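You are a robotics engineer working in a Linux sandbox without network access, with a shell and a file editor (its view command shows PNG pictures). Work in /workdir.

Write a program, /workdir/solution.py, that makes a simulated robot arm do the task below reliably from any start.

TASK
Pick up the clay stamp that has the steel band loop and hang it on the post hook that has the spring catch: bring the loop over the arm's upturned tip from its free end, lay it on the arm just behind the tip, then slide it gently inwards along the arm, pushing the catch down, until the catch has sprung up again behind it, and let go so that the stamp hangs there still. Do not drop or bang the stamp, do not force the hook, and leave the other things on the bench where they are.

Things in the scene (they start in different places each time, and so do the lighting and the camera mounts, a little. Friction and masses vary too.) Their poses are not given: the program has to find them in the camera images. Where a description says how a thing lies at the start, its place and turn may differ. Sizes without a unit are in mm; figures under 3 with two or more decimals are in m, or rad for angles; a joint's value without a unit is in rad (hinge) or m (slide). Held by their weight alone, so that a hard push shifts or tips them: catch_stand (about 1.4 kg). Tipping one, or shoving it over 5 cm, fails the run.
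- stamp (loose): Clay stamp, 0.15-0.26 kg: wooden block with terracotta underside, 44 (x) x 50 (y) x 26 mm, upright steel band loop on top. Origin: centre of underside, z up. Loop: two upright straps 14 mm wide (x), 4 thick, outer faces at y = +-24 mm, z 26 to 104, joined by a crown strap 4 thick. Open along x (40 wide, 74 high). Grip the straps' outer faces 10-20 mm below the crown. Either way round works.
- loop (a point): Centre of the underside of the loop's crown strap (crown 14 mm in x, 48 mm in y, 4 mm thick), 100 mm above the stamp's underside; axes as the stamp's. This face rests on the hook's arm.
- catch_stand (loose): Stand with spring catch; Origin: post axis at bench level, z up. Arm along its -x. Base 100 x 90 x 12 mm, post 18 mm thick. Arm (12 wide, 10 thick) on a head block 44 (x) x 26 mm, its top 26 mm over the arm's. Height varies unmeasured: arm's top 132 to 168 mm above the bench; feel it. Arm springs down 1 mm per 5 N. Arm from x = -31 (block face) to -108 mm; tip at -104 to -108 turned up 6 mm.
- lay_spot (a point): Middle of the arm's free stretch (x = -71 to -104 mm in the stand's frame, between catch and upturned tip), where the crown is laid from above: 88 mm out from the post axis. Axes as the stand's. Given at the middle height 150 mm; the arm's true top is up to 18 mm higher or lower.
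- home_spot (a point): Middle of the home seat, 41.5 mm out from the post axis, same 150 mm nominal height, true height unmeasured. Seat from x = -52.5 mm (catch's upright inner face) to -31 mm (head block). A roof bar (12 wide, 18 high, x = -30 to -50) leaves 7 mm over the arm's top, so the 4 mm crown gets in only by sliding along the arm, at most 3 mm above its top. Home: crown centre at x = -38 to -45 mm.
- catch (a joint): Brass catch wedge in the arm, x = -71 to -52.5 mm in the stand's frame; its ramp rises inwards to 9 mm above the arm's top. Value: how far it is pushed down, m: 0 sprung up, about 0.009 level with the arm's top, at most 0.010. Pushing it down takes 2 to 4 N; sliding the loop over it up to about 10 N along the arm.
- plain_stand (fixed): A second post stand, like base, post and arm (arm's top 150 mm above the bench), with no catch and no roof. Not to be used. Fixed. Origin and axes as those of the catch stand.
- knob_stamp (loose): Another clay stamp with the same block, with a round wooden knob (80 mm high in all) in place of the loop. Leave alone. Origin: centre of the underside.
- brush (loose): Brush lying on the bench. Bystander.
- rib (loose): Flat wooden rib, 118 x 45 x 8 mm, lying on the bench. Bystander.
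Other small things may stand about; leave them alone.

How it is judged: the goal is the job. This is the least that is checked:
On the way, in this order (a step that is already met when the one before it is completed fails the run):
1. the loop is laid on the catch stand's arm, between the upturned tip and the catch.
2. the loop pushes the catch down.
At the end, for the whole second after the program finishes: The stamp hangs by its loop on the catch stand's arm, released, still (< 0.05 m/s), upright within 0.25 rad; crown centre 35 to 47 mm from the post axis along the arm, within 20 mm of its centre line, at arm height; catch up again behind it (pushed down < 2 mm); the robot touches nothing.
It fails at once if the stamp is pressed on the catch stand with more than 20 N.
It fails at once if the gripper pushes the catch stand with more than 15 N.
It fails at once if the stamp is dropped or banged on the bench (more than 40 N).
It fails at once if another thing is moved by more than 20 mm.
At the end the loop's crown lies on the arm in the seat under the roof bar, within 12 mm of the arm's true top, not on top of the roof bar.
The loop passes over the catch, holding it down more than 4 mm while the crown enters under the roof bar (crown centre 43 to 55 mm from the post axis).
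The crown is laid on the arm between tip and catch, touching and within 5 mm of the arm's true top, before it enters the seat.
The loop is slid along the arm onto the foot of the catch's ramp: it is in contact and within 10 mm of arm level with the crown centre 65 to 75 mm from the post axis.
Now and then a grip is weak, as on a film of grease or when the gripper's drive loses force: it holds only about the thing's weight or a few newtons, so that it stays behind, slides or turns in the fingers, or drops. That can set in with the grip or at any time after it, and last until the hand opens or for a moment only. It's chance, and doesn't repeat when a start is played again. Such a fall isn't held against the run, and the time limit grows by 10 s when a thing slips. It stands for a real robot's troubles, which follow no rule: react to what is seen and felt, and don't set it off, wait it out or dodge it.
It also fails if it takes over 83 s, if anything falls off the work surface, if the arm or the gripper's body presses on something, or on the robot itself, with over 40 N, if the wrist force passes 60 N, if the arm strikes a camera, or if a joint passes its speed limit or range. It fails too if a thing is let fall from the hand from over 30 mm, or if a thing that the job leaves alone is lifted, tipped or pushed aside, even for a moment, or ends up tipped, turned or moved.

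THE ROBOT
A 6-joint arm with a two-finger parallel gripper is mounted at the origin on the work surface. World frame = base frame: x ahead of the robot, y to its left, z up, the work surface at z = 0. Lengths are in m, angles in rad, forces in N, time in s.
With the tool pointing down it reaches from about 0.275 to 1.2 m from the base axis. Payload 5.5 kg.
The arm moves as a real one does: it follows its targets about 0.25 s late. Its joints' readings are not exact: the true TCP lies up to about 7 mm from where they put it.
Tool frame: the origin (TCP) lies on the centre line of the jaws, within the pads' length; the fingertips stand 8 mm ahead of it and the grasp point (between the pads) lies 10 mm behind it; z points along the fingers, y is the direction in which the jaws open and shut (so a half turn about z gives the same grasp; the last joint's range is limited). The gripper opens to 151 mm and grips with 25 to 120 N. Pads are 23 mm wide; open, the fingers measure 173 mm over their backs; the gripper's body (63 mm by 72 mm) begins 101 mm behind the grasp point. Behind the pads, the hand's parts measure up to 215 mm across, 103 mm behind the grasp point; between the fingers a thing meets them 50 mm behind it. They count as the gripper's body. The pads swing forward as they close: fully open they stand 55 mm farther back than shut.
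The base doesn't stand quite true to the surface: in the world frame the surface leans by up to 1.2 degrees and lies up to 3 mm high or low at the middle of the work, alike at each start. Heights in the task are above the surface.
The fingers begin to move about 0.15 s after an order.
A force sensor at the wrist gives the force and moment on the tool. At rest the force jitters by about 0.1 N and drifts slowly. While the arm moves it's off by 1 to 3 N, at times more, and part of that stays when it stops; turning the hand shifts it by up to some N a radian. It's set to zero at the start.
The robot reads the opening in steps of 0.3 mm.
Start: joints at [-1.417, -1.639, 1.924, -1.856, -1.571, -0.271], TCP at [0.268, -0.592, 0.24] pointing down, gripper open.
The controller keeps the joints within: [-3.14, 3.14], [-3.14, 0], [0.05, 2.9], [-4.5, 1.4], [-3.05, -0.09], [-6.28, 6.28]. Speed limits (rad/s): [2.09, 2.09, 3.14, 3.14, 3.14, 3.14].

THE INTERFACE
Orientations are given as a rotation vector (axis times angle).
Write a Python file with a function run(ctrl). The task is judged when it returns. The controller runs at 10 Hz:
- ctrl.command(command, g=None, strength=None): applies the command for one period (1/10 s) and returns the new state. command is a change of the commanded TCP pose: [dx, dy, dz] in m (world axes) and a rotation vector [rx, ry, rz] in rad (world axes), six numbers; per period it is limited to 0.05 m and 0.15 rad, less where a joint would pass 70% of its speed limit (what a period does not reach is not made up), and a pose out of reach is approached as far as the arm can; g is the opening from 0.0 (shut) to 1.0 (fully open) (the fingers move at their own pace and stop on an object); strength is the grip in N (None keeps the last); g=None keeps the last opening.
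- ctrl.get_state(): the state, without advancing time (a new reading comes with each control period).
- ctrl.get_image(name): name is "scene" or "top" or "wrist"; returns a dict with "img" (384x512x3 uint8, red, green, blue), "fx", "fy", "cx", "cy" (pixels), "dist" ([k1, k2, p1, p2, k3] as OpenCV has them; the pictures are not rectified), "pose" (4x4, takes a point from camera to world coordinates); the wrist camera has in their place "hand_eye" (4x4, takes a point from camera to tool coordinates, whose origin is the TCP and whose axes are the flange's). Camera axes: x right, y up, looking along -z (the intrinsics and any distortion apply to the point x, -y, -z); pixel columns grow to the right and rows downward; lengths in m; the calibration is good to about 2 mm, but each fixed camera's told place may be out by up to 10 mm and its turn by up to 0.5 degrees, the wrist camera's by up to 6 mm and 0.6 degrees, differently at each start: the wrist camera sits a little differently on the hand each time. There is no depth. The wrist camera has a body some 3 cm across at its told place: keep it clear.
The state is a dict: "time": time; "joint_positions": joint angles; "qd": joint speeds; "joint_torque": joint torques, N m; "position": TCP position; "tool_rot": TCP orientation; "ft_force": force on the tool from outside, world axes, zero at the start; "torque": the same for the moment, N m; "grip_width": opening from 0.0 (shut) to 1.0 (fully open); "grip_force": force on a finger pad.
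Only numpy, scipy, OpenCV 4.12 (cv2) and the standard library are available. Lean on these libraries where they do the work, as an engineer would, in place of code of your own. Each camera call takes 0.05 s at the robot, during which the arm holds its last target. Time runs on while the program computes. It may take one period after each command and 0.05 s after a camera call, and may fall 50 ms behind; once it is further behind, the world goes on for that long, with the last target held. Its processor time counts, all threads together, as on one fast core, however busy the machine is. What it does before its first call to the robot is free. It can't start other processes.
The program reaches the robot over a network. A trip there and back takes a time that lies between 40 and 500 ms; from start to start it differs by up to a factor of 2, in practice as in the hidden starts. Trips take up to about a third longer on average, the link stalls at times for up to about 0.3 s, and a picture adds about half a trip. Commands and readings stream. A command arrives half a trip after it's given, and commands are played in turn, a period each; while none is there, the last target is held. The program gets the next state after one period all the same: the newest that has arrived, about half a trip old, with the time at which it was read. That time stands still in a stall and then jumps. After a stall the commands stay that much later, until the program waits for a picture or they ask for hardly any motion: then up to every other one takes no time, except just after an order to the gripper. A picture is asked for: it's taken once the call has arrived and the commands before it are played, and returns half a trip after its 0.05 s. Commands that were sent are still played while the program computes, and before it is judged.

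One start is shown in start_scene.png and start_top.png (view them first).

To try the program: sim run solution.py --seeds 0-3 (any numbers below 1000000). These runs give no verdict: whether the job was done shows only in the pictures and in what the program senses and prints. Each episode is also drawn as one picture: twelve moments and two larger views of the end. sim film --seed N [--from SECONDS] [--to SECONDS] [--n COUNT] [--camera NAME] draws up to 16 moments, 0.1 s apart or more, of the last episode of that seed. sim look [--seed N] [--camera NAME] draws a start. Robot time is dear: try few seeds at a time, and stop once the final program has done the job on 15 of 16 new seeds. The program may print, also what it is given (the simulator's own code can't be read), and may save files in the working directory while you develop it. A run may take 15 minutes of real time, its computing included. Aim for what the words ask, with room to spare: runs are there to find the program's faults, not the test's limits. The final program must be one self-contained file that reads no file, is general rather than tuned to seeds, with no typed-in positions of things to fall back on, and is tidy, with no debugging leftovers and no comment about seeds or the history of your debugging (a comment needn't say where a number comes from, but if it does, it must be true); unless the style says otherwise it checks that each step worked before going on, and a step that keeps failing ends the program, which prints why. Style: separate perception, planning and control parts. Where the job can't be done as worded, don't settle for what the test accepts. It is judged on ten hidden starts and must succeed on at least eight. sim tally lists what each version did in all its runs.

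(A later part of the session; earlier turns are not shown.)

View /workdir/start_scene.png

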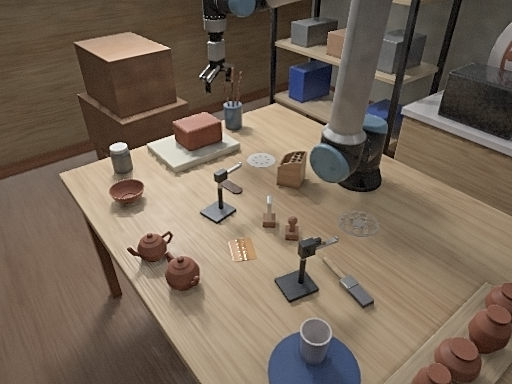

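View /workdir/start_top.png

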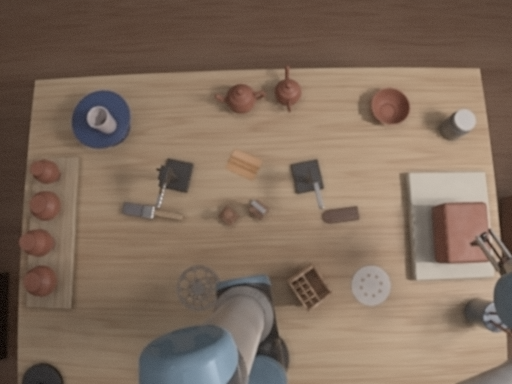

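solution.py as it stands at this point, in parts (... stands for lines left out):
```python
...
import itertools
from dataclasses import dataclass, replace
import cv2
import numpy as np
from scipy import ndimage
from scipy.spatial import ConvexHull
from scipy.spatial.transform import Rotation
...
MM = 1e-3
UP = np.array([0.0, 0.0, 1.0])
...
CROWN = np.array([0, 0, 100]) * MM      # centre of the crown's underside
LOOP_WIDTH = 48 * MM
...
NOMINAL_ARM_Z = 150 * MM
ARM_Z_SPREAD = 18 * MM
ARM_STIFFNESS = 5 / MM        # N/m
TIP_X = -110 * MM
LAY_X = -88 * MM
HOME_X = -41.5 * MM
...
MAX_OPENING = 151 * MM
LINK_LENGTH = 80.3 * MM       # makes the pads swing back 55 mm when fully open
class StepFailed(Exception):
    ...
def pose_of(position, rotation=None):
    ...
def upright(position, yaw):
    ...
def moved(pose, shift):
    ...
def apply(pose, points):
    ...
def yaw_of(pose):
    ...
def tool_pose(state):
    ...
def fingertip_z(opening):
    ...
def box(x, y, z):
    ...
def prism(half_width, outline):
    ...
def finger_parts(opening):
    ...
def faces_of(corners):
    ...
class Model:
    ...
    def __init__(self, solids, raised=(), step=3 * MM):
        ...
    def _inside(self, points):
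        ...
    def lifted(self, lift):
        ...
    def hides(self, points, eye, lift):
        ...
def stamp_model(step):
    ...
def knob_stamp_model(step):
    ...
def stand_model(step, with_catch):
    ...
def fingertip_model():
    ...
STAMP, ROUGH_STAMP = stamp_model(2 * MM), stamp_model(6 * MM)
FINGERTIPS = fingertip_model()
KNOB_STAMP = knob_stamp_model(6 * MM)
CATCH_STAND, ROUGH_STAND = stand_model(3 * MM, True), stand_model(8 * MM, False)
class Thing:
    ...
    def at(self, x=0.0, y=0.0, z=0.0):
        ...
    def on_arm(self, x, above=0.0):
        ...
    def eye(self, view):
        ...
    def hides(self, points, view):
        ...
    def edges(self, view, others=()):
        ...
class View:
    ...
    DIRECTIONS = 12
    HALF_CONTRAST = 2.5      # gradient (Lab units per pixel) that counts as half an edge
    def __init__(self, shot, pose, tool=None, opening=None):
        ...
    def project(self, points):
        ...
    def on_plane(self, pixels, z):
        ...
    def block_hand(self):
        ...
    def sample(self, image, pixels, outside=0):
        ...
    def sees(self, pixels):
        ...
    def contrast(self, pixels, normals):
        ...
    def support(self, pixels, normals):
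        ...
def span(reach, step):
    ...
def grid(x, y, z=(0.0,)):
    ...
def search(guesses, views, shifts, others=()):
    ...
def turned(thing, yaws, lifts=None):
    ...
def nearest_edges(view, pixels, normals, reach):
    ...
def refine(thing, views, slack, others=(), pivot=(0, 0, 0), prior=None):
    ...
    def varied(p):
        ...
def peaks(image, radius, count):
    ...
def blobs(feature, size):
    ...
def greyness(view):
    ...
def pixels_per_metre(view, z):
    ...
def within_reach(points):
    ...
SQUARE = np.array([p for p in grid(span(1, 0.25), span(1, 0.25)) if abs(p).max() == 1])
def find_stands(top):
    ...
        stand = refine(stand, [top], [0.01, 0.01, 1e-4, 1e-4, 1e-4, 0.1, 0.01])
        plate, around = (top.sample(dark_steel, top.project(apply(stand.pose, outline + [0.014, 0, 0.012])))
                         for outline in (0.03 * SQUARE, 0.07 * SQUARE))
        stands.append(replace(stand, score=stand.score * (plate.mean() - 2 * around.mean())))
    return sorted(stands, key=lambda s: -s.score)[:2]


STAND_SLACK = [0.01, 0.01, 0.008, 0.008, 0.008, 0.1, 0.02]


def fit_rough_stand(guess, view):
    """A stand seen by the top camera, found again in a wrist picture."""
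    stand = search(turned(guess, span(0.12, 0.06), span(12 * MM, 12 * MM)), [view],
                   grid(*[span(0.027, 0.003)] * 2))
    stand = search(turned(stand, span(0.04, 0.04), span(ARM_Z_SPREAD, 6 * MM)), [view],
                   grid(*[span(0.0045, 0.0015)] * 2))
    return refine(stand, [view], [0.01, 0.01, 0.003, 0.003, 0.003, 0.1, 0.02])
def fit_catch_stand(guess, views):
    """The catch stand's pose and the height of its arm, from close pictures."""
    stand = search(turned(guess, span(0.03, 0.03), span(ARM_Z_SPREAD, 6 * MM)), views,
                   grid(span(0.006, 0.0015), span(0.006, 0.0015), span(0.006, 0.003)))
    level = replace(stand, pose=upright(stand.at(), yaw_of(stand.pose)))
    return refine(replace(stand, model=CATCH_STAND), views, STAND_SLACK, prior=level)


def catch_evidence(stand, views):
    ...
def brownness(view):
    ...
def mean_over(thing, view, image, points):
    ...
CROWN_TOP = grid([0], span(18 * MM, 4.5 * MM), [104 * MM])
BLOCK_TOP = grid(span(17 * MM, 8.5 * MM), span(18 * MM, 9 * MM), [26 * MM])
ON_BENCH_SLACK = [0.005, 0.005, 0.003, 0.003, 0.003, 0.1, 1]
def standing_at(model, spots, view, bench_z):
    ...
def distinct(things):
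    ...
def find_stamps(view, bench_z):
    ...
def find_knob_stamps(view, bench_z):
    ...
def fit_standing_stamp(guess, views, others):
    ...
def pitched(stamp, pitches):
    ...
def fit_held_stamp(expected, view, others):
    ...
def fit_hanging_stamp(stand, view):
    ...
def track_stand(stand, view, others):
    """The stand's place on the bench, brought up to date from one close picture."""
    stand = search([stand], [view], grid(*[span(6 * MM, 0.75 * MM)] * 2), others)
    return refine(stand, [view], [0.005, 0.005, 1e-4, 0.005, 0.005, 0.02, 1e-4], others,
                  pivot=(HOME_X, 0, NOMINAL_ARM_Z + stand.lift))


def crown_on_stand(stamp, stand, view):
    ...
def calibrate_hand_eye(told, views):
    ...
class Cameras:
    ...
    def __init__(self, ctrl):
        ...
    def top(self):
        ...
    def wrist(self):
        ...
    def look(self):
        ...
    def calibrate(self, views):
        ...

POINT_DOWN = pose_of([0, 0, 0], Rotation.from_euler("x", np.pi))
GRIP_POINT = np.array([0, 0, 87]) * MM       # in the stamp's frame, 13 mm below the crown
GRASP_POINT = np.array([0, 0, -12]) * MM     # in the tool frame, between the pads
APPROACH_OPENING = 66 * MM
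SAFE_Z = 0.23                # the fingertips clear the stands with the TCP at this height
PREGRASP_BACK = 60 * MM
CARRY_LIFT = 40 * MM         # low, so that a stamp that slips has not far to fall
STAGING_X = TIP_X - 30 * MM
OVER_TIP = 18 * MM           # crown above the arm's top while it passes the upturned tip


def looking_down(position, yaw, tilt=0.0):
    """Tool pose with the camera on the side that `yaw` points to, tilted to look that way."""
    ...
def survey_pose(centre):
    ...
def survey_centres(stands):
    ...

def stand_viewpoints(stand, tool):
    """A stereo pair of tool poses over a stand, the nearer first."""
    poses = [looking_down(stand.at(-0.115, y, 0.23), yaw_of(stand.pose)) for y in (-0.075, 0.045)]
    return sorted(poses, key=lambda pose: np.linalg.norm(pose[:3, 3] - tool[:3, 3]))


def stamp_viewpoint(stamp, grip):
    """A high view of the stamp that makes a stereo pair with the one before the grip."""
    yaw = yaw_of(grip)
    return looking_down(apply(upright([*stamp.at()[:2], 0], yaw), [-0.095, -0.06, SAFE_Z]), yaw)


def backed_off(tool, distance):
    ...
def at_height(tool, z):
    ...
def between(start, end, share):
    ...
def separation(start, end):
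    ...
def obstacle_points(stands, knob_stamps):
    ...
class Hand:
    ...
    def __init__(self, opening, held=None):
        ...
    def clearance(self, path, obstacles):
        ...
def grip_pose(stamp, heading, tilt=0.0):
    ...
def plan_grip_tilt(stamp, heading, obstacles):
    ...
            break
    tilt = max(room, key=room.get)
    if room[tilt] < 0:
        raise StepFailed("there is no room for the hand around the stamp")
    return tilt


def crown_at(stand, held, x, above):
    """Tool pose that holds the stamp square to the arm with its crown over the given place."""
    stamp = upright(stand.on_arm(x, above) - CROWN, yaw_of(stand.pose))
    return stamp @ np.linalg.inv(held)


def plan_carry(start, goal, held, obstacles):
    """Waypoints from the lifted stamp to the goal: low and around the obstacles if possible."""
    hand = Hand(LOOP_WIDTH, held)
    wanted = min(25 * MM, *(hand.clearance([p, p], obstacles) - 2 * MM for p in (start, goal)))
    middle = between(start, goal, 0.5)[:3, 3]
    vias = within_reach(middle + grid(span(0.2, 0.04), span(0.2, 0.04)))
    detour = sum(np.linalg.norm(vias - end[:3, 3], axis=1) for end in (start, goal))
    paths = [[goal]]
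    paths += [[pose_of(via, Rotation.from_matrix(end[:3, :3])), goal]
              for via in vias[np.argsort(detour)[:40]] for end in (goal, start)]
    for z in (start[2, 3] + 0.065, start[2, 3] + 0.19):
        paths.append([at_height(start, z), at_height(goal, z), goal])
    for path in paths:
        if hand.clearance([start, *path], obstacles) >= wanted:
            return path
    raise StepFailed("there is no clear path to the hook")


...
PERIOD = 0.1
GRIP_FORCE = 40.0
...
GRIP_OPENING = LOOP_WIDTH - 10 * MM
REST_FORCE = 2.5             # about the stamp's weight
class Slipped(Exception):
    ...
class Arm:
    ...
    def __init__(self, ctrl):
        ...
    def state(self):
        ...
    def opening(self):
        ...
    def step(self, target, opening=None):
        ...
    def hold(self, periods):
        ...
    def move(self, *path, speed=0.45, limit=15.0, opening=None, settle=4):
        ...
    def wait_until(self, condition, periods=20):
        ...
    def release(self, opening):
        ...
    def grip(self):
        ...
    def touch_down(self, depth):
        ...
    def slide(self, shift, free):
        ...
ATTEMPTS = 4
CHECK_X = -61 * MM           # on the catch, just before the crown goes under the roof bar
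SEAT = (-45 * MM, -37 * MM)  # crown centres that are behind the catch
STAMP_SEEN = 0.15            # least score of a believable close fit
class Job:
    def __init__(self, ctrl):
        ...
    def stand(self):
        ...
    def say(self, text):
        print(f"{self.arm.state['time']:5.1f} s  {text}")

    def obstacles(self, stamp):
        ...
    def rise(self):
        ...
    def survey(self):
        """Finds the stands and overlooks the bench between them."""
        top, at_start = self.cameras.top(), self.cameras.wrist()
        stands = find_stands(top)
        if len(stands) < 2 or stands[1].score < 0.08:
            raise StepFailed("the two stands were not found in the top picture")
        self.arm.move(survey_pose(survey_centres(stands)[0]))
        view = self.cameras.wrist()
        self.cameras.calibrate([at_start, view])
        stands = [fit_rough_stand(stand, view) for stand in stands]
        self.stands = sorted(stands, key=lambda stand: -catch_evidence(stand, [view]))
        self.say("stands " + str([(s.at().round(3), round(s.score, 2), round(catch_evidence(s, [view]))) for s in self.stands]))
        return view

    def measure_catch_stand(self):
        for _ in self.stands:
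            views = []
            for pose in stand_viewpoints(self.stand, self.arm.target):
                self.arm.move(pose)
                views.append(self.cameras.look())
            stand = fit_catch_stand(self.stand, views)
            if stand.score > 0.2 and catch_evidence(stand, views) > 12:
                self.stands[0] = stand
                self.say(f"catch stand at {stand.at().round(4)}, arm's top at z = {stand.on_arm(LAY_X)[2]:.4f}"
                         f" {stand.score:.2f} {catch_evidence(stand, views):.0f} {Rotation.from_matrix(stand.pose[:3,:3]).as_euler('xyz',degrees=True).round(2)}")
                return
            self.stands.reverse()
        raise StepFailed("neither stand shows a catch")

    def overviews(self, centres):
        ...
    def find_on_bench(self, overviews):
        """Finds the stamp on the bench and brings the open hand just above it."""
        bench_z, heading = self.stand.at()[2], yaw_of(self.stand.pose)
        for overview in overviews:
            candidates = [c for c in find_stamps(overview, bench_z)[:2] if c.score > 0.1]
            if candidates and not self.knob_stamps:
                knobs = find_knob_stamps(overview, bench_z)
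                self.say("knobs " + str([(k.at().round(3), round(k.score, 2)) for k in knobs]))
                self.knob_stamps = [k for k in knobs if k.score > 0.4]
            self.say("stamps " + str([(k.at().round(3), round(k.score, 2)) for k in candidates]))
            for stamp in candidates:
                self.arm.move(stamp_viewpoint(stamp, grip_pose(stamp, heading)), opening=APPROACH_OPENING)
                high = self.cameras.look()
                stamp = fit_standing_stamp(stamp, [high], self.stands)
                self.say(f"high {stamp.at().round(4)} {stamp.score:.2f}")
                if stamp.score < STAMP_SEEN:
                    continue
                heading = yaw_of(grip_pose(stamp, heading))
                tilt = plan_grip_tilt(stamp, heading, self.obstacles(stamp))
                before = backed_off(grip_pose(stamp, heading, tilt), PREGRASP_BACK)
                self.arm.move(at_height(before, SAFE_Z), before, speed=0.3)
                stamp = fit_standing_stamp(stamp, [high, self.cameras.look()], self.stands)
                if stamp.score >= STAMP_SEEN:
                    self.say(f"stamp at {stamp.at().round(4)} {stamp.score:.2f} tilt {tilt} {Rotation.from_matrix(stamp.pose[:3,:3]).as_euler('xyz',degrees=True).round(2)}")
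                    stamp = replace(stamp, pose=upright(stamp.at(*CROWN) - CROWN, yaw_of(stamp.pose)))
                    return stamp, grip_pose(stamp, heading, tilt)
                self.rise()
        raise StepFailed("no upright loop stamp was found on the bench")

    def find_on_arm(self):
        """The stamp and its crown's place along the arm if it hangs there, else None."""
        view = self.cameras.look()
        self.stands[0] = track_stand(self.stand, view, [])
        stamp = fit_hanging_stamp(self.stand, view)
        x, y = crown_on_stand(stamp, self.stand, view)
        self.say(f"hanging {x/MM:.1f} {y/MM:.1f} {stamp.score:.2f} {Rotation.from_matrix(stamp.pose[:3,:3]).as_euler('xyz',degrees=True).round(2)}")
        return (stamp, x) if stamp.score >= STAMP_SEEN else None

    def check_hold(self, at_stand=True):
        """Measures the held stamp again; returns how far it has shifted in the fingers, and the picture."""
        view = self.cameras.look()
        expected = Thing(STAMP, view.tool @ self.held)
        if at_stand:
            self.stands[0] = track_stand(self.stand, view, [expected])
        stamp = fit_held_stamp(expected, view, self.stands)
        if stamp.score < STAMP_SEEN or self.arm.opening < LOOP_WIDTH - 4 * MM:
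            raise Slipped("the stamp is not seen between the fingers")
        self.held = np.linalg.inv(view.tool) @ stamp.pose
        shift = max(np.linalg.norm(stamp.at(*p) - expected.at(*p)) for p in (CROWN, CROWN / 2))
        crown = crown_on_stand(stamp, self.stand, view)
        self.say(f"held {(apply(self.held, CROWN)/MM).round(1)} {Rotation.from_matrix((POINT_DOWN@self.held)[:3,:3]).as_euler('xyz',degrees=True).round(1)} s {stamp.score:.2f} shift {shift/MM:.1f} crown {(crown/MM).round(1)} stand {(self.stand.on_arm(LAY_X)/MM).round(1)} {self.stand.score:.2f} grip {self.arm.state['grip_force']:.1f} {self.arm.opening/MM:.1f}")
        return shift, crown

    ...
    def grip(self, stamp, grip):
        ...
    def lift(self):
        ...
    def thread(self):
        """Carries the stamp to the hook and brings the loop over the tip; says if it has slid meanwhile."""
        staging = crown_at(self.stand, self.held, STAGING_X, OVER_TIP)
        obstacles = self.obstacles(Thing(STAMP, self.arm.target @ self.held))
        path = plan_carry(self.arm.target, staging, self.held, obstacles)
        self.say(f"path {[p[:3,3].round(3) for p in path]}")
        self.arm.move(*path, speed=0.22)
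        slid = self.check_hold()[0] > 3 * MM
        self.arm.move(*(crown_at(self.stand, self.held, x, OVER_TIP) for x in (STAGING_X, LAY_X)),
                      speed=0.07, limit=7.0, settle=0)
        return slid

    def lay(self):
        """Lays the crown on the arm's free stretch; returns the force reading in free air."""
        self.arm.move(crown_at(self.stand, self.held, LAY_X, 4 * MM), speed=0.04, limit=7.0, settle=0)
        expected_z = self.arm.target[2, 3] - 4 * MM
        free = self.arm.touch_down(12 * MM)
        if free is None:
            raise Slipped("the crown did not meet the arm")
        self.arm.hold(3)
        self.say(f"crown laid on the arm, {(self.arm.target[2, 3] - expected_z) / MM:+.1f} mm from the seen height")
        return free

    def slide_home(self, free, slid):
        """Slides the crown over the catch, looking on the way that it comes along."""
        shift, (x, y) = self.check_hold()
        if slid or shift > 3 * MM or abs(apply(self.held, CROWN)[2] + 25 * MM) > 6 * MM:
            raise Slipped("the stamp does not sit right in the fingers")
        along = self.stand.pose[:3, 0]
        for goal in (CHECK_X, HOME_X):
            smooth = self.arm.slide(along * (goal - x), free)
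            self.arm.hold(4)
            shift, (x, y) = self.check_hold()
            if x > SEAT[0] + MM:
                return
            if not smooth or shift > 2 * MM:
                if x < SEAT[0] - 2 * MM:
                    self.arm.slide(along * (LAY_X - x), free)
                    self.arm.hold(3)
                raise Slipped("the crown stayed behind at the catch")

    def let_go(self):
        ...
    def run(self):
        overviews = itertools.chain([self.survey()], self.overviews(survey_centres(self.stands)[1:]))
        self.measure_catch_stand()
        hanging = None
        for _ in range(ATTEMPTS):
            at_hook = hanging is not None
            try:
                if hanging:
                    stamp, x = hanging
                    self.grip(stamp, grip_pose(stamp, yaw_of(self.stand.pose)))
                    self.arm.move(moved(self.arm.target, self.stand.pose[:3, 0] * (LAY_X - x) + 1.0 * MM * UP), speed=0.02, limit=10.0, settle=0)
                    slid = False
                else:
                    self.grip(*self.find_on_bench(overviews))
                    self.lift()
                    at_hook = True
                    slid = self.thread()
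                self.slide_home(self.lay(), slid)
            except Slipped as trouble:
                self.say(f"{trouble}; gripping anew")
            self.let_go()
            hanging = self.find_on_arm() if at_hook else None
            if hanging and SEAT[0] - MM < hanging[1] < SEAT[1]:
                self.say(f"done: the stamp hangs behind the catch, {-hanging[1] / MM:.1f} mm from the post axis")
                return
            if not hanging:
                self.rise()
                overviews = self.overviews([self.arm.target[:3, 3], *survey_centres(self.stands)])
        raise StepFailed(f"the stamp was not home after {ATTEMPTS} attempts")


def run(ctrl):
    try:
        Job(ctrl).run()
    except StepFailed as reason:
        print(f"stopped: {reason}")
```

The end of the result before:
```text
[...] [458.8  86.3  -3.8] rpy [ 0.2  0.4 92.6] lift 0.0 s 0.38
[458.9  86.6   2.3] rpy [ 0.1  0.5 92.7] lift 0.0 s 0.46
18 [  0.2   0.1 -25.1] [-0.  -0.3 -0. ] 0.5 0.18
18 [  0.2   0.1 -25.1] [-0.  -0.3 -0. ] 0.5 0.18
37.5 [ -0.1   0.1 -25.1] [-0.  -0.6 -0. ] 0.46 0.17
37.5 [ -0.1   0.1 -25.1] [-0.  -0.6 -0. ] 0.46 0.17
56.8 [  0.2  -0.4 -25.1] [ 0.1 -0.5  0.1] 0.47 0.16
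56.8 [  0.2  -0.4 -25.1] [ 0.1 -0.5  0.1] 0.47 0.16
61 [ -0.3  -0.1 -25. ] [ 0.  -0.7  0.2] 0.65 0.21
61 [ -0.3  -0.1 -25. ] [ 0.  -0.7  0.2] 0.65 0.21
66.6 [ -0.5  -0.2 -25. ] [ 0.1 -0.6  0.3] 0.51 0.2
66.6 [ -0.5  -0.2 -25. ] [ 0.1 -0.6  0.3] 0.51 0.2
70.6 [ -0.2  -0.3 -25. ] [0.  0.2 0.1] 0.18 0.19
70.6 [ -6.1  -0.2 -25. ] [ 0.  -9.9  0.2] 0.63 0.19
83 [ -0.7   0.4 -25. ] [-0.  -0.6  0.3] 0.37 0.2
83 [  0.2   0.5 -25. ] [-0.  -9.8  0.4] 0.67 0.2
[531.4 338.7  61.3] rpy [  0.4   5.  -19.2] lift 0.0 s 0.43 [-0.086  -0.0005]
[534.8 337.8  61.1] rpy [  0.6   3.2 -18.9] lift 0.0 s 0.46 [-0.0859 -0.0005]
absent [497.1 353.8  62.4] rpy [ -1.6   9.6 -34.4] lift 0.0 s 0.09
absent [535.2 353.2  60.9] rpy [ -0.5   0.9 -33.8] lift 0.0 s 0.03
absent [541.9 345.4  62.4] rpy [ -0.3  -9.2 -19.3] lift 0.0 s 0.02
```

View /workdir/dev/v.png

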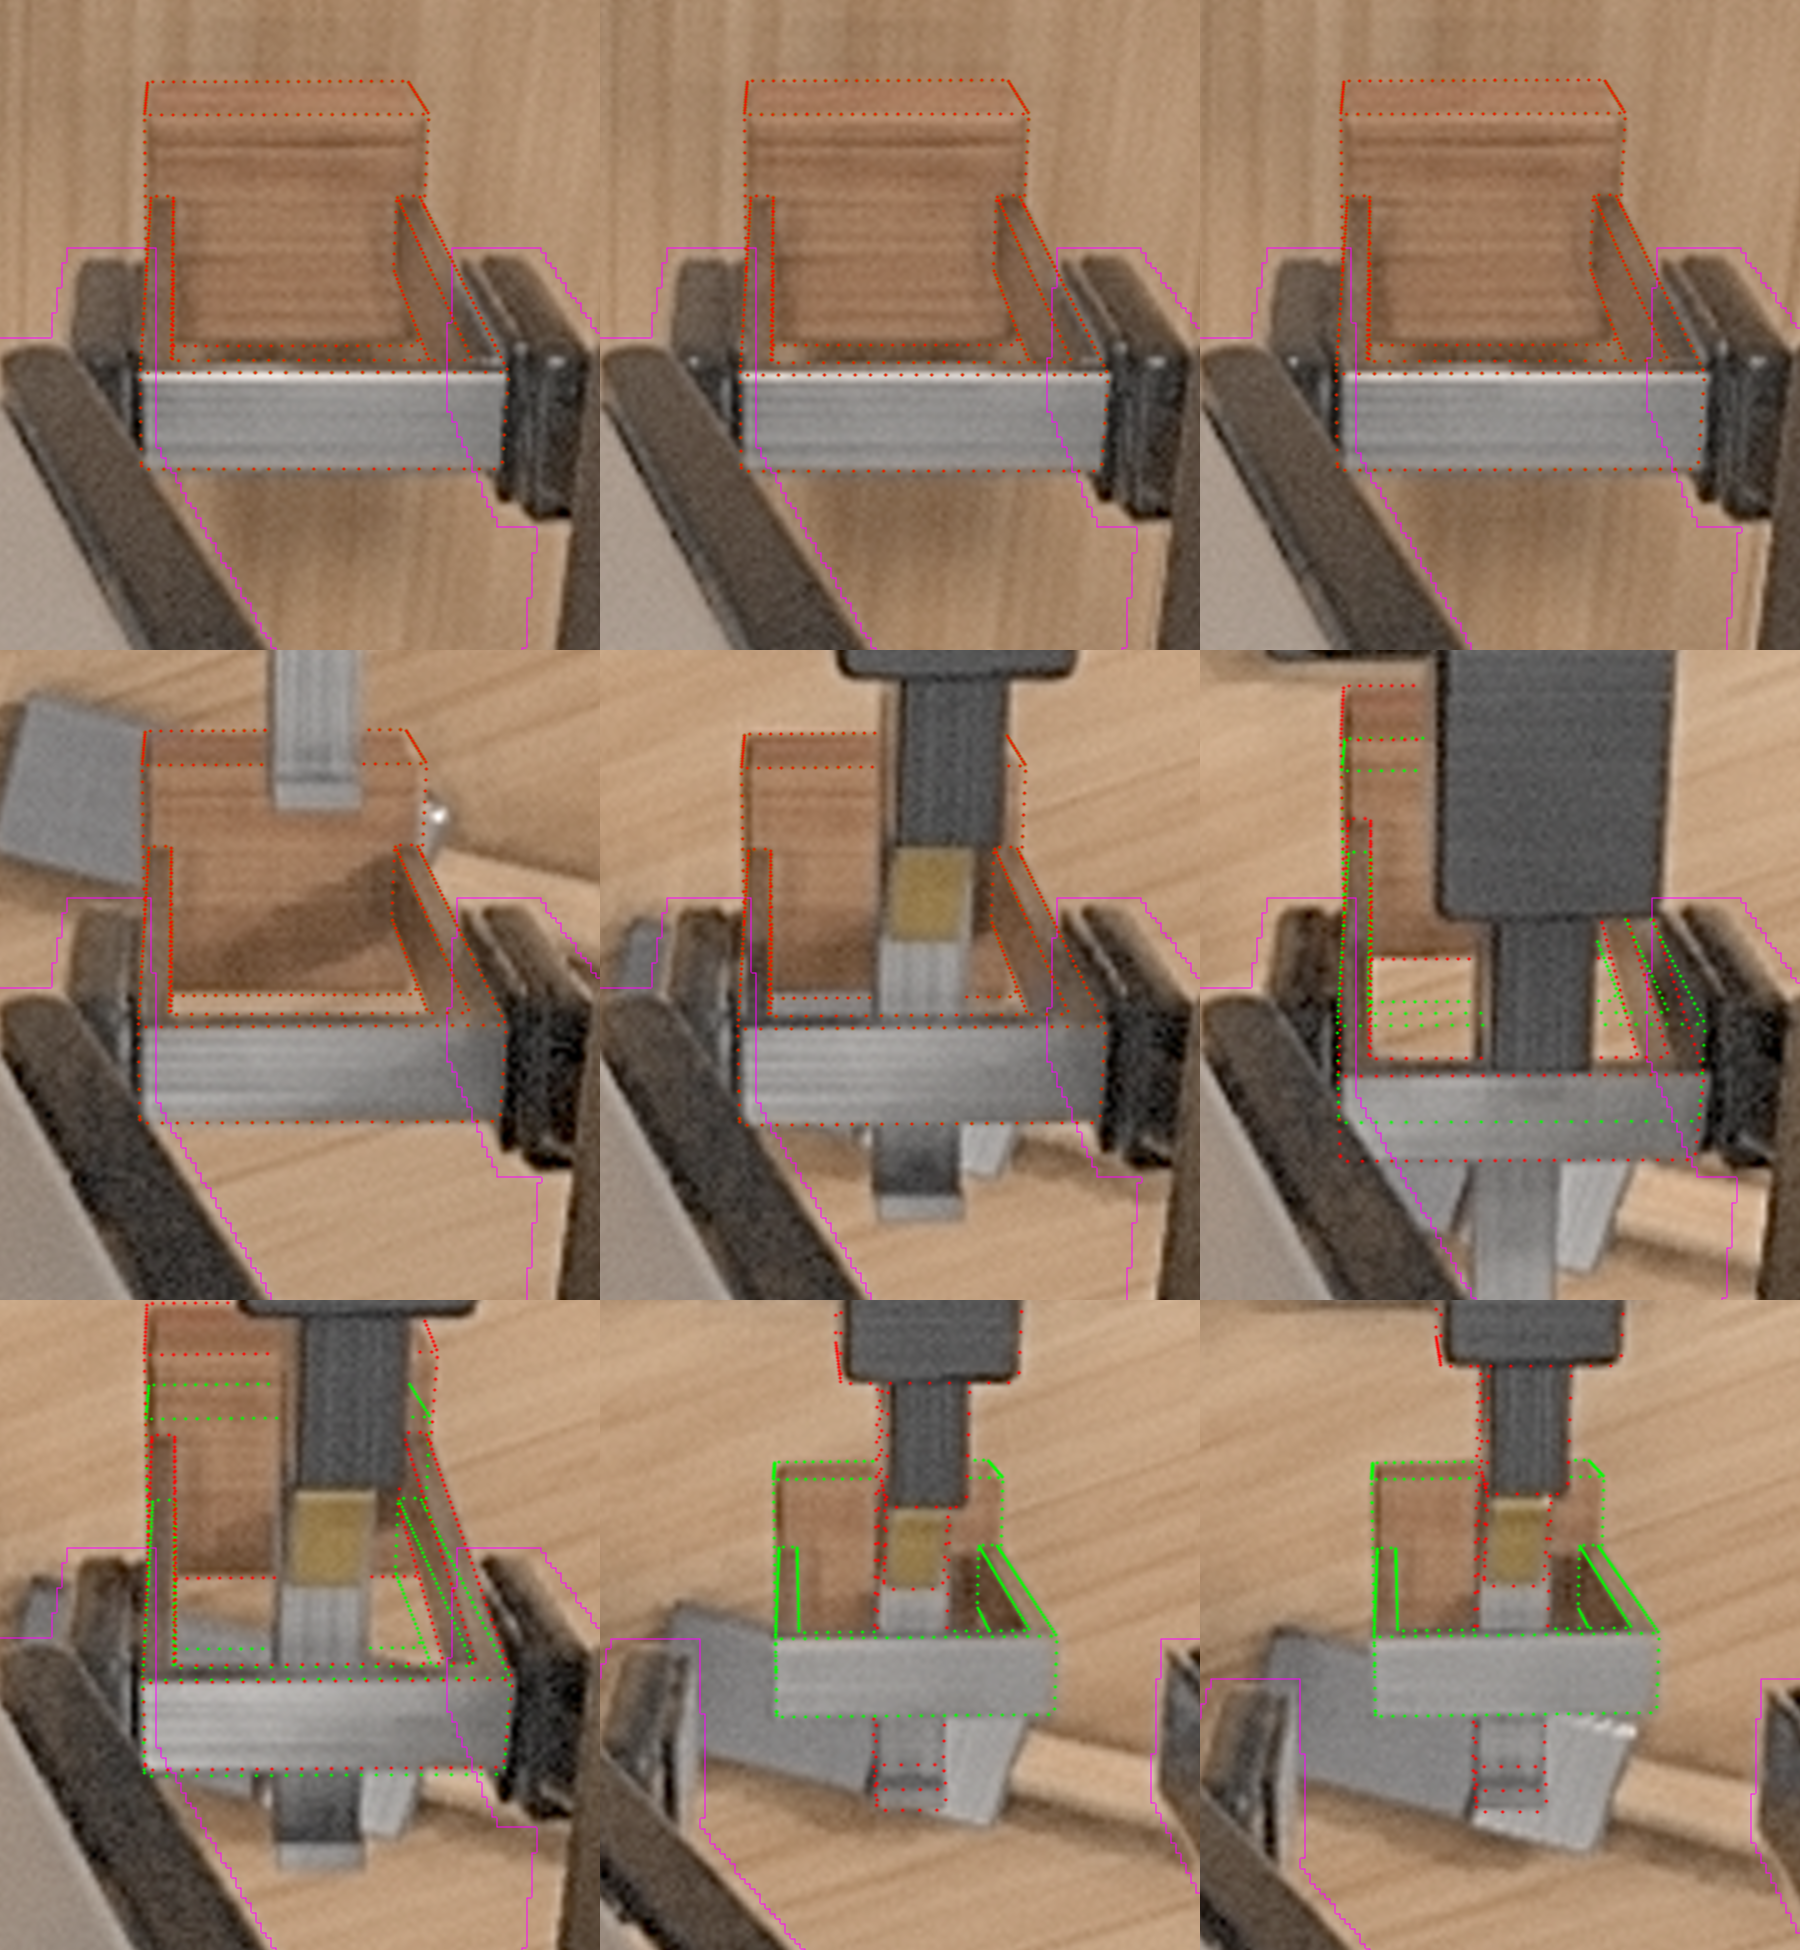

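```bash
cd /workdir; python3 - <<'E'
exec(open('dev/ed.py').read())
sub('p2_plan',("CARRY_LIFT = 40 * MM         # low, so that a stamp that slips has not far to fall","CARRY_LIFT = 55 * MM         # low, yet clear of flat things even if the stamp slides down"))
cut('p2_plan','def crown_at','def plan_carry','''def square_to(stand, crown):
    """Pose of a stamp that is square to the stand and has its crown at this world point."""
    return moved(stand.pose, crown - stand.at(*CROWN))


def crown_at(stand, held, x, above):
    """Tool pose that holds the stamp square to the stand with its crown over a place on the arm."""
    return square_to(stand, stand.on_arm(x, above)) @ np.linalg.inv(held)


def threading_height(stand):
    """How far above the arm's top the crown passes the tip."""
    return max(OVER_TIP, CARRY_LIFT + CROWN[2] - NOMINAL_ARM_Z - stand.lift)


''')
sub('p2_plan',("(start[2, 3] + 0.065, start[2, 3] + 0.19)","(start[2, 3] + 0.055, start[2, 3] + 0.17)"))
sub('p1_perc',("STAND_SLACK = [0.01, 0.01, 0.008, 0.008, 0.008, 0.1, 0.02]\n\n\n",""),("views, STAND_SLACK, prior","views, [0.01, 0.01, 0.008, 0.015, 0.012, 0.1, 0.02], prior"),
("[0.005, 0.005, 1e-4, 0.005, 0.005, 0.02, 1e-4]","[0.005, 0.005, 1e-4, 0.003, 0.003, 0.02, 1e-4]"))
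E
cat > dev/p4_job.py <<'E'
# ======================================================================================
# The job
# ======================================================================================

ATTEMPTS = 4
TIME_LIMIT = 83.0
CHECK_X = -61 * MM           # on the catch, just before the crown goes under the roof bar
SEAT = (-45 * MM, -37 * MM)  # crown centres that are behind the catch
STAMP_SEEN = 0.2             # least score of a believable fit of the stamp
def D(p): return Rotation.from_matrix(p[:3,:3]).as_euler('xyz',degrees=True).round(1)  #DBG


class Job:
    def __init__(self, ctrl):
        self.arm, self.cameras = Arm(ctrl), Cameras(ctrl)
        self.stands = []             # the catch stand first, once it is known
        self.knob_stamps = []
        self.held = None             # the stamp's pose in the tool frame

    @property
    def stand(self):
        return self.stands[0]

    @property
    def held_stamp(self):
        return Thing(STAMP, self.arm.target @ self.held)

    def say(self, text):
        print(f"{self.arm.state['time']:5.1f} s  {text}")

    def obstacles(self):
        return obstacle_points(self.stands, self.knob_stamps)

    def rise(self):
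        if self.arm.target[2, 3] < SAFE_Z:
            self.arm.move(at_height(self.arm.target, SAFE_Z), speed=0.25, settle=0)

    # ---- finding things ---------------------------------------------------------------

    def survey(self):
        """Finds the stands; returns a picture of the bench between them."""
        top, at_start = self.cameras.top(), self.cameras.wrist()
        stands = find_stands(top)
        if len(stands) < 2 or stands[1].score < 0.08:
            raise StepFailed("the two stands were not found in the top picture")
        self.arm.move(survey_pose(survey_centres(stands)[0]))
        view = self.cameras.wrist()
        self.cameras.calibrate([at_start, view])
        stands = [fit_rough_stand(stand, view) for stand in stands]
        self.stands = sorted(stands, key=lambda stand: -catch_evidence(stand, [view]))
        self.say("stands " + str([(s.at().round(3), round(float(s.score), 2), round(catch_evidence(s, [view]))) for s in self.stands]))  #DBG
        return view

    def measure_catch_stand(self):
        for _ in range(2):
            views = []
            for pose in stand_viewpoints(self.stand, self.arm.target):
                self.arm.move(pose)
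                views.append(self.cameras.look())
            stand = fit_catch_stand(self.stand, views)
            self.say(f" {stand.score:.2f} {catch_evidence(stand, views):.0f} {D(stand.pose)}")  #DBG
            if stand.score > 0.2 and catch_evidence(stand, views) > 12:
                self.stands[0] = stand
                self.say(f"catch stand at {stand.at().round(3)}, arm's top at z = {stand.on_arm(LAY_X)[2]:.3f}")
                return
            self.stands.reverse()
        raise StepFailed("neither stand shows a catch")

    def overviews(self, centres):
        for centre in centres:
            self.rise()
            self.arm.move(survey_pose(centre))
            yield self.cameras.look()

    def find_on_bench(self, overviews):
        """Finds the stamp and brings the open hand just above it; returns the stamp and its grip."""
        bench_z = self.stand.at()[2]
        for overview in overviews:
            for stamp in [s for s in find_stamps(overview, bench_z)[:2] if s.score > 0.15]:
                self.knob_stamps += [k for k in find_knob_stamps(overview, bench_z) if k.score > 0.4
                                     and np.linalg.norm(k.at() - stamp.at()) > 0.04]
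                self.say(f"stamp {stamp.score:.2f} knobs " + str([(k.at().round(3)[:2], round(k.score, 2)) for k in self.knob_stamps]))  #DBG
                found = self.close_in_on(stamp)
                if found:
                    return found
        raise StepFailed("no upright loop stamp was found on the bench")

    def close_in_on(self, stamp):
        """Measures a candidate from high and from low; returns it and its grip, or None if it is no stamp."""
        self.rise()
        heading = yaw_of(grip_pose(stamp, yaw_of(self.stand.pose)))
        self.arm.move(stamp_viewpoint(stamp, heading), opening=APPROACH_OPENING)
        high = self.cameras.look()
        stamp = fit_standing_stamp(stamp, [high], self.stands)
        self.say(f"high {stamp.at().round(4)} {stamp.score:.2f}")  #DBG
        if stamp.score < STAMP_SEEN:
            return None
        tilt = plan_grip_tilt(stamp, heading, self.obstacles())
        before = backed_off(grip_pose(stamp, heading, tilt), PREGRASP_BACK)
        self.arm.move(at_height(before, SAFE_Z), before, speed=0.3)
        stamp = fit_standing_stamp(stamp, [high, self.cameras.look()], self.stands)
        self.say(f"low {stamp.at().round(4)} {stamp.score:.2f} tilt {tilt} {D(stamp.pose)}")  #DBG
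        if stamp.score < STAMP_SEEN:
            return None
        self.say(f"stamp at {stamp.at().round(3)}")
        stamp = replace(stamp, pose=upright(stamp.at(*CROWN) - CROWN, yaw_of(stamp.pose)))
        return stamp, grip_pose(stamp, heading, tilt)

    def find_on_arm(self, view):
        """The stamp and its crown's place along the arm if it hangs there, else None."""
        if np.linalg.norm((view.tool[:3, 3] - self.stand.on_arm(LAY_X))[:2]) > 0.08:
            return None
        self.stands[0] = track_stand(self.stand, view, [])
        stamp = fit_hanging_stamp(self.stand, view)
        x, y = crown_on_stand(stamp, self.stand, view)
        self.say(f"hanging {x/MM:.1f} {y/MM:.1f} {stamp.score:.2f} {D(np.linalg.inv(self.stand.pose)@stamp.pose)}")  #DBG
        on_bench = find_stamps(view, self.stand.at()[2])
        if stamp.score < STAMP_SEEN or (on_bench and on_bench[0].score > stamp.score):
            return None
        return stamp, x

    def find_again_on_bench(self, stamp, grip, view):
        """The stamp and its grip after a slip: where it was gripped, or wherever it fell."""
        if np.linalg.norm((view.tool - grip)[:2, 3]) < 0.05:
            seen = fit_standing_stamp(stamp, [view], self.stands)
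            if seen.score >= 1.5 * STAMP_SEEN:
                seen = replace(seen, pose=upright([*seen.at(*CROWN)[:2], stamp.at()[2]], yaw_of(seen.pose)))
                return seen, seen.pose @ np.linalg.inv(stamp.pose) @ grip
        return self.find_on_bench(self.overviews([view.tool[:3, 3], *survey_centres(self.stands)]))

    def check_hold(self, resting, at_stand=True):
        """Measures the held stamp anew; returns its shift in the fingers and its crown's place along the arm."""
        view = self.cameras.look()
        expected = Thing(STAMP, view.tool @ self.held)
        if at_stand:
            self.stands[0] = track_stand(self.stand, view, [expected])
        stamp = fit_held_stamp(expected, view, self.stands, resting)
        if stamp.score < STAMP_SEEN or self.arm.opening < LOOP_WIDTH - 4 * MM:
            self.say(f"score {stamp.score:.2f}")  #DBG
            raise Slipped("the stamp is not seen between the fingers")
        self.held = np.linalg.inv(view.tool) @ stamp.pose
        shift = max(np.linalg.norm(stamp.at(*p) - expected.at(*p)) for p in (CROWN, CROWN / 2))
        crown = crown_on_stand(stamp, self.stand, view)
        self.say(f"held {(apply(self.held, CROWN)/MM).round(1)} {D(POINT_DOWN@self.held)} s {stamp.score:.2f} shift {shift/MM:.1f} crown {(crown/MM).round(1)} stand {(self.stand.on_arm(LAY_X)/MM).round(1)} {D(self.stand.pose)} {self.stand.score:.2f} grip {self.arm.state['grip_force']:.1f}")  #DBG
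        return shift, crown[0]

    # ---- handling the stamp -----------------------------------------------------------

    def grip(self, stamp, grip):
        self.arm.move(backed_off(grip, 38 * MM), grip, speed=0.1, limit=8.0, settle=2)
        if stamp.pose[:3, 0] @ grip[:3, 0] < 0:
            stamp = turned(stamp, [np.pi])[0]
        self.held = np.linalg.inv(grip) @ stamp.pose
        self.arm.grip()

    def lift(self):
        """Lifts the stamp off the bench; puts it back if the fingers do not hold it firmly."""
        bench_z = self.held_stamp.at()[2]
        self.arm.move(moved(self.arm.target, CARRY_LIFT * UP), speed=0.12, limit=25.0)
        shift, _ = self.check_hold(resting=False, at_stand=False)
        if shift > 3 * MM or self.arm.state["grip_force"] < 0.8 * GRIP_FORCE:
            self.arm.move(moved(self.arm.target, min(0.0, bench_z + 4 * MM - self.held_stamp.at()[2]) * UP),
                          speed=0.08, settle=2)
            raise Slipped("the grip did not hold the stamp firmly")

    def thread(self):
        """Carries the stamp to the hook and brings the loop over the tip."""
        above = threading_height(self.stand)
        staging = crown_at(self.stand, self.held, STAGING_X, above)
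        path = plan_carry(self.arm.target, staging, self.held, self.obstacles())
        self.say(f"path {[p[:3,3].round(3) for p in path]}")  #DBG
        self.arm.move(*path, speed=0.18, limit=8.0)
        self.check_hold(resting=False)
        self.arm.move(*(crown_at(self.stand, self.held, x, above) for x in (STAGING_X, LAY_X)),
                      speed=0.07, limit=7.0, settle=0)

    def draw_back(self):
        """Takes a stamp that was gripped on the arm back to the free stretch."""
        self.arm.hold(2)
        _, x = self.check_hold(resting=True)
        if not SEAT[0] < x:
            self.slide(LAY_X - x, self.arm.hold(1))

    def lay(self):
        """Lays the crown on the arm's free stretch; returns the force reading in free air."""
        margin = 6 * MM
        self.arm.move(crown_at(self.stand, self.held, LAY_X, margin), speed=0.04, limit=7.0, settle=0)
        seen_z = self.arm.target[2, 3] - margin
        free = self.arm.touch_down(2.5 * margin)
        if free is None:
            raise Slipped("the crown did not meet the arm")
        self.arm.hold(4)
        self.say(f"crown laid on the arm, {(self.arm.target[2, 3] - seen_z) / MM:+.1f} mm from the height seen")
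        return free

    def slide(self, distance, free):
        return self.arm.slide(self.stand.pose[:3, 0] * distance, free)

    def square_up(self):
        """Turns the stamp upright about its crown, so that it does not swing when let go."""
        upright_tool = square_to(self.stand, self.held_stamp.at(*CROWN)) @ np.linalg.inv(self.held)
        if separation(self.arm.target, upright_tool)[1] > 0.012:
            self.say("squaring")  #DBG
            self.arm.move(upright_tool, speed=0.015, limit=12.0, settle=3)

    def slide_home(self, free):
        """Slides the crown over the catch into the seat, looking on the way that it comes along."""
        shift, x = self.check_hold(resting=True)
        if shift > 2.5 * MM or np.linalg.norm(apply(self.held, GRIP_POINT) - GRASP_POINT) > 5 * MM:
            self.square_up()
            raise Slipped("the stamp has shifted in the fingers")
        for goal in (CHECK_X, HOME_X, HOME_X):
            gentle = self.slide(goal - x, free)
            self.arm.hold(4)
            shift, x = self.check_hold(resting=True)
            if x > SEAT[0] + 1.5 * MM:
                self.square_up()
                return
            if x < SEAT[0] - 3 * MM and (shift > 2 * MM or not gentle):
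                self.slide(LAY_X - x, free)
                self.square_up()
                raise Slipped("the crown stayed behind at the catch")
        self.square_up()

    def let_go(self):
        self.arm.release(APPROACH_OPENING + 4 * MM)
        self.arm.move(backed_off(self.arm.target, PREGRASP_BACK), speed=0.12, limit=8.0)

    def wait_until_still(self, stamp):
        """Watches the hanging stamp until its block stays put over several pictures."""
        places = []
        while self.arm.state["time"] < TIME_LIMIT - 2:
            stamp = follow_swing(stamp, self.stand, self.cameras.look())
            places.append(stamp.at()[:2])
            self.say(f"swing {(stamp.at()/MM).round(2)} {stamp.score:.2f}")  #DBG
            if len(places) >= 5 and np.ptp(places[-5:], axis=0).max() < 0.6 * MM:
                return True
        return False

    # ---- the whole job ----------------------------------------------------------------

    def run(self):
        overview = self.survey()
        self.measure_catch_stand()
        stamp, grip = self.find_on_bench(
            itertools.chain([overview], self.overviews(survey_centres(self.stands)[1:])))
        hanging = None
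        for _ in range(ATTEMPTS):
            try:
                self.grip(stamp, grip)
                if hanging:
                    self.draw_back()
                else:
                    self.lift()
                    self.thread()
                self.slide_home(self.lay())
            except Slipped as trouble:
                self.say(f"{trouble}; letting go to grip anew")
            self.let_go()
            view = self.cameras.look()
            hanging = self.find_on_arm(view)
            if not hanging:
                stamp, grip = self.find_again_on_bench(stamp, grip, view)
                continue
            stamp, x = hanging
            if SEAT[0] < x < SEAT[1]:
                still = "still" if self.wait_until_still(stamp) else "not seen to be still"
                self.say(f"the stamp hangs behind the catch, {-x / MM:.1f} mm from the post axis, {still}")
                return
            stamp = replace(stamp, pose=square_to(self.stand, stamp.at(*CROWN)))
            grip = grip_pose(stamp, yaw_of(self.stand.pose))
        raise StepFailed(f"the stamp was not home after {ATTEMPTS} attempts")


def run(ctrl):
    try:
        Job(ctrl).run()
    except StepFailed as reason:
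        print(f"stopped: {reason}")
E
python3 - <<'E'
exec(open('/workdir/dev/ed.py').read())
sub('p2_plan',("def stamp_viewpoint(stamp, grip):","def stamp_viewpoint(stamp, yaw):"),("    yaw = yaw_of(grip)\n",""))
E
cat > dev/build.sh <<'E'
cd /workdir/dev; cat p0_head.py p1_perc.py p2_plan.py p3_ctrl.py p4_job.py > all.py; grep -v '#DBG' all.py > ../solution.py; cat all.py p9_rec.py > rec.py
E
sh dev/build.sh; sim run dev/rec.py --seeds 8-9
```

```text
seed 8: ran (38.84 s, 2.49 s of it while the program computed)
  peaks (forces smoothed over 0.04 s; joint_speed as a share of its limit): {'wrist_N': 4.99, 'joint_speed': 0.39}
  printed:
      3.9 s  stands [(array([ 0.6  ,  0.262, -0.   ]), 0.56, 38), (array([ 0.626, -0.242, -0.   ]), 0.39, 9)]
      7.4 s   0.53 41 [-0.7  0.4 11.5]
      7.4 s  catch stand at [ 0.6    0.268 -0.006], arm's top at z = 0.145
      7.7 s  stamp 0.33 knobs [(array([ 0.515, -0.116]), 0.61), (array([ 0.454, -0.298]), 0.55), (array([ 0.466, -0.349]), 0.54)]
      9.8 s  high [ 0.5129  0.1932 -0.0057] 0.37
     12.8 s  low [ 0.5126  0.1927 -0.0046] 0.38 tilt 0.2 [ 0.1  0.8 32.7]
     12.8 s  stamp at [ 0.513  0.193 -0.005]
     17.4 s  held [  2.6   0.1 -24.8] [-0.  12.1 -0.1] s 0.71 shift 0.5 crown [-101.9  -58.8] stand [515.  252.7 144.6] [-0.7  0.4 11.5] 0.53 grip 41.6
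     17.5 s  path [array([0.491, 0.179, 0.132]), array([0.467, 0.243, 0.138])]
     20.1 s  held [  2.8  -0.  -24.9] [-0.  12.1 -0.1] s 0.67 shift 0.2 crown [-144.8   -1.4] stand [516.2 252.7 144.7] [-0.6  0.5 11.8] 0.42 grip 41.6
     26.5 s  crown laid on the arm, -0.7 mm from the height seen
     26.9 s  held [  2.8  -0.  -25. ] [-0.  12.1 -0.1] s 0.51 shift 0.1 crown [-87.3  -0.3] stand [515.8 253.  144.6] [-0.6  0.4 11.3] 0.45 grip 41.9
     30.6 s  held [  2.7  -0.1 -25. ] [-0.  12.1 -0.2] s 0.53 shift 0.1 crown [-61.   -0.5] stand [515.5 253.2 144.6] [-0.6  0.4 11.2] 0.50 grip 41.9
     33.6 s  held [  2.7   0.4 -25. ] [-0.1 11.9 -0.3] s 0.57 shift 0.5 crown [-41.3  -1. ] stand [515.2 253.3 144.5] [-0.6  0.3 11.2] 0.53 grip 41.6
     36.0 s  hanging -41.0 -0.9 0.38 [-0.4 -2.7  0.7]
     36.3 s  swing [565.93 260.37  44.4 ] 0.37
     36.6 s  swing [565.96 260.22  44.41] 0.36
     36.9 s  swing [565.96 260.17  44.42] 0.34
     37.2 s  swing [565.97 260.39  44.42] 0.38
     37.5 s  swing [565.86 260.23  44.43] 0.36
     37.5 s  the stamp hangs behind the catch, 41.0 mm from the post axis, still
    rec 0.3374_0
seed 9: ran (40.79 s, 2.64 s of it while the program computed)
  peaks (forces smoothed over 0.04 s; joint_speed as a share of its limit): {'wrist_N': 6.45, 'joint_speed': 0.36}
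  printed:
      3.8 s  stands [(array([ 0.69 , -0.221,  0.   ]), 0.52, 54), (array([0.697, 0.19 , 0.   ]), 0.38, 2)]
      7.5 s   0.47 41 [-0.8  0.1 11.3]
      7.5 s  catch stand at [ 0.688 -0.222 -0.001], arm's top at z = 0.148
      7.8 s  stamp 0.37 knobs [(array([0.463, 0.081]), 0.5), (array([ 0.827, -0.062]), 0.43)]
      9.6 s  high [ 0.5801 -0.1764 -0.0014] 0.35
     12.4 s  low [ 0.5798 -0.1772 -0.0012] 0.33 tilt 0.2 [ -0.3  -0.3 168.8]
     12.4 s  stamp at [ 0.58  -0.177 -0.001]
     17.3 s  held [  2.1   0.5 -25. ] [-0.  11.4  0.2] s 0.66 shift 0.8 crown [-100.    62.2] stand [ 601.7 -237.3  147.6] [-0.8  0.1 11.3] 0.47 grip 42.1
     17.3 s  path [array([ 0.528, -0.212,  0.135]), array([ 0.553, -0.246,  0.141])]
     20.3 s  held [  2.1   0.4 -25.1] [-0.  11.5  0.1] s 0.66 shift 0.2 crown [-143.3   -2.4] stand [ 601.  -236.7  147.6] [-0.8  0.1 11.1] 0.40 grip 42.0
     26.9 s  crown laid on the arm, -0.8 mm from the height seen
     27.5 s  held [  2.1   0.3 -25.1] [ 0.  11.5  0.3] s 0.50 shift 0.1 crown [-88.1   0.1] stand [ 601.2 -236.6  147.5] [-0.7  0.1 11.1] 0.46 grip 42.4
     31.5 s  held [  2.1   0.3 -25.2] [ 0.  11.6  0.3] s 0.45 shift 0.1 crown [-61.2  -0. ] stand [ 601.3 -236.5  147.5] [-0.6  0.1 11.1] 0.51 grip 42.4
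     34.5 s  held [  2.1   0.5 -25.2] [ 0.  11.7  0.3] s 0.51 shift 0.2 crown [-41.3  -0.2] stand [ 600.9 -236.2  147.5] [-0.6  0.  10.9] 0.48 grip 42.0
     37.3 s  hanging -41.2 0.1 0.46 [ 0.3 -2.3  0.6]
     37.8 s  swing [ 651.53 -227.14   47.63] 0.46
     38.2 s  swing [ 651.67 -227.1    47.66] 0.47
     38.6 s  swing [ 651.68 -227.13   47.69] 0.46
     39.0 s  swing [ 651.53 -227.26   47.72] 0.48
     39.4 s  swing [ 651.72 -227.15   47.76] 0.47
     39.4 s  the stamp hangs behind the catch, 41.2 mm from the post axis, still
    rec 0.3186_0
seed 8 drawn, picture: /workdir/pics/film_13_8.png
seed 9 drawn, picture: /workdir/pics/film_13_9.png
2 run
```

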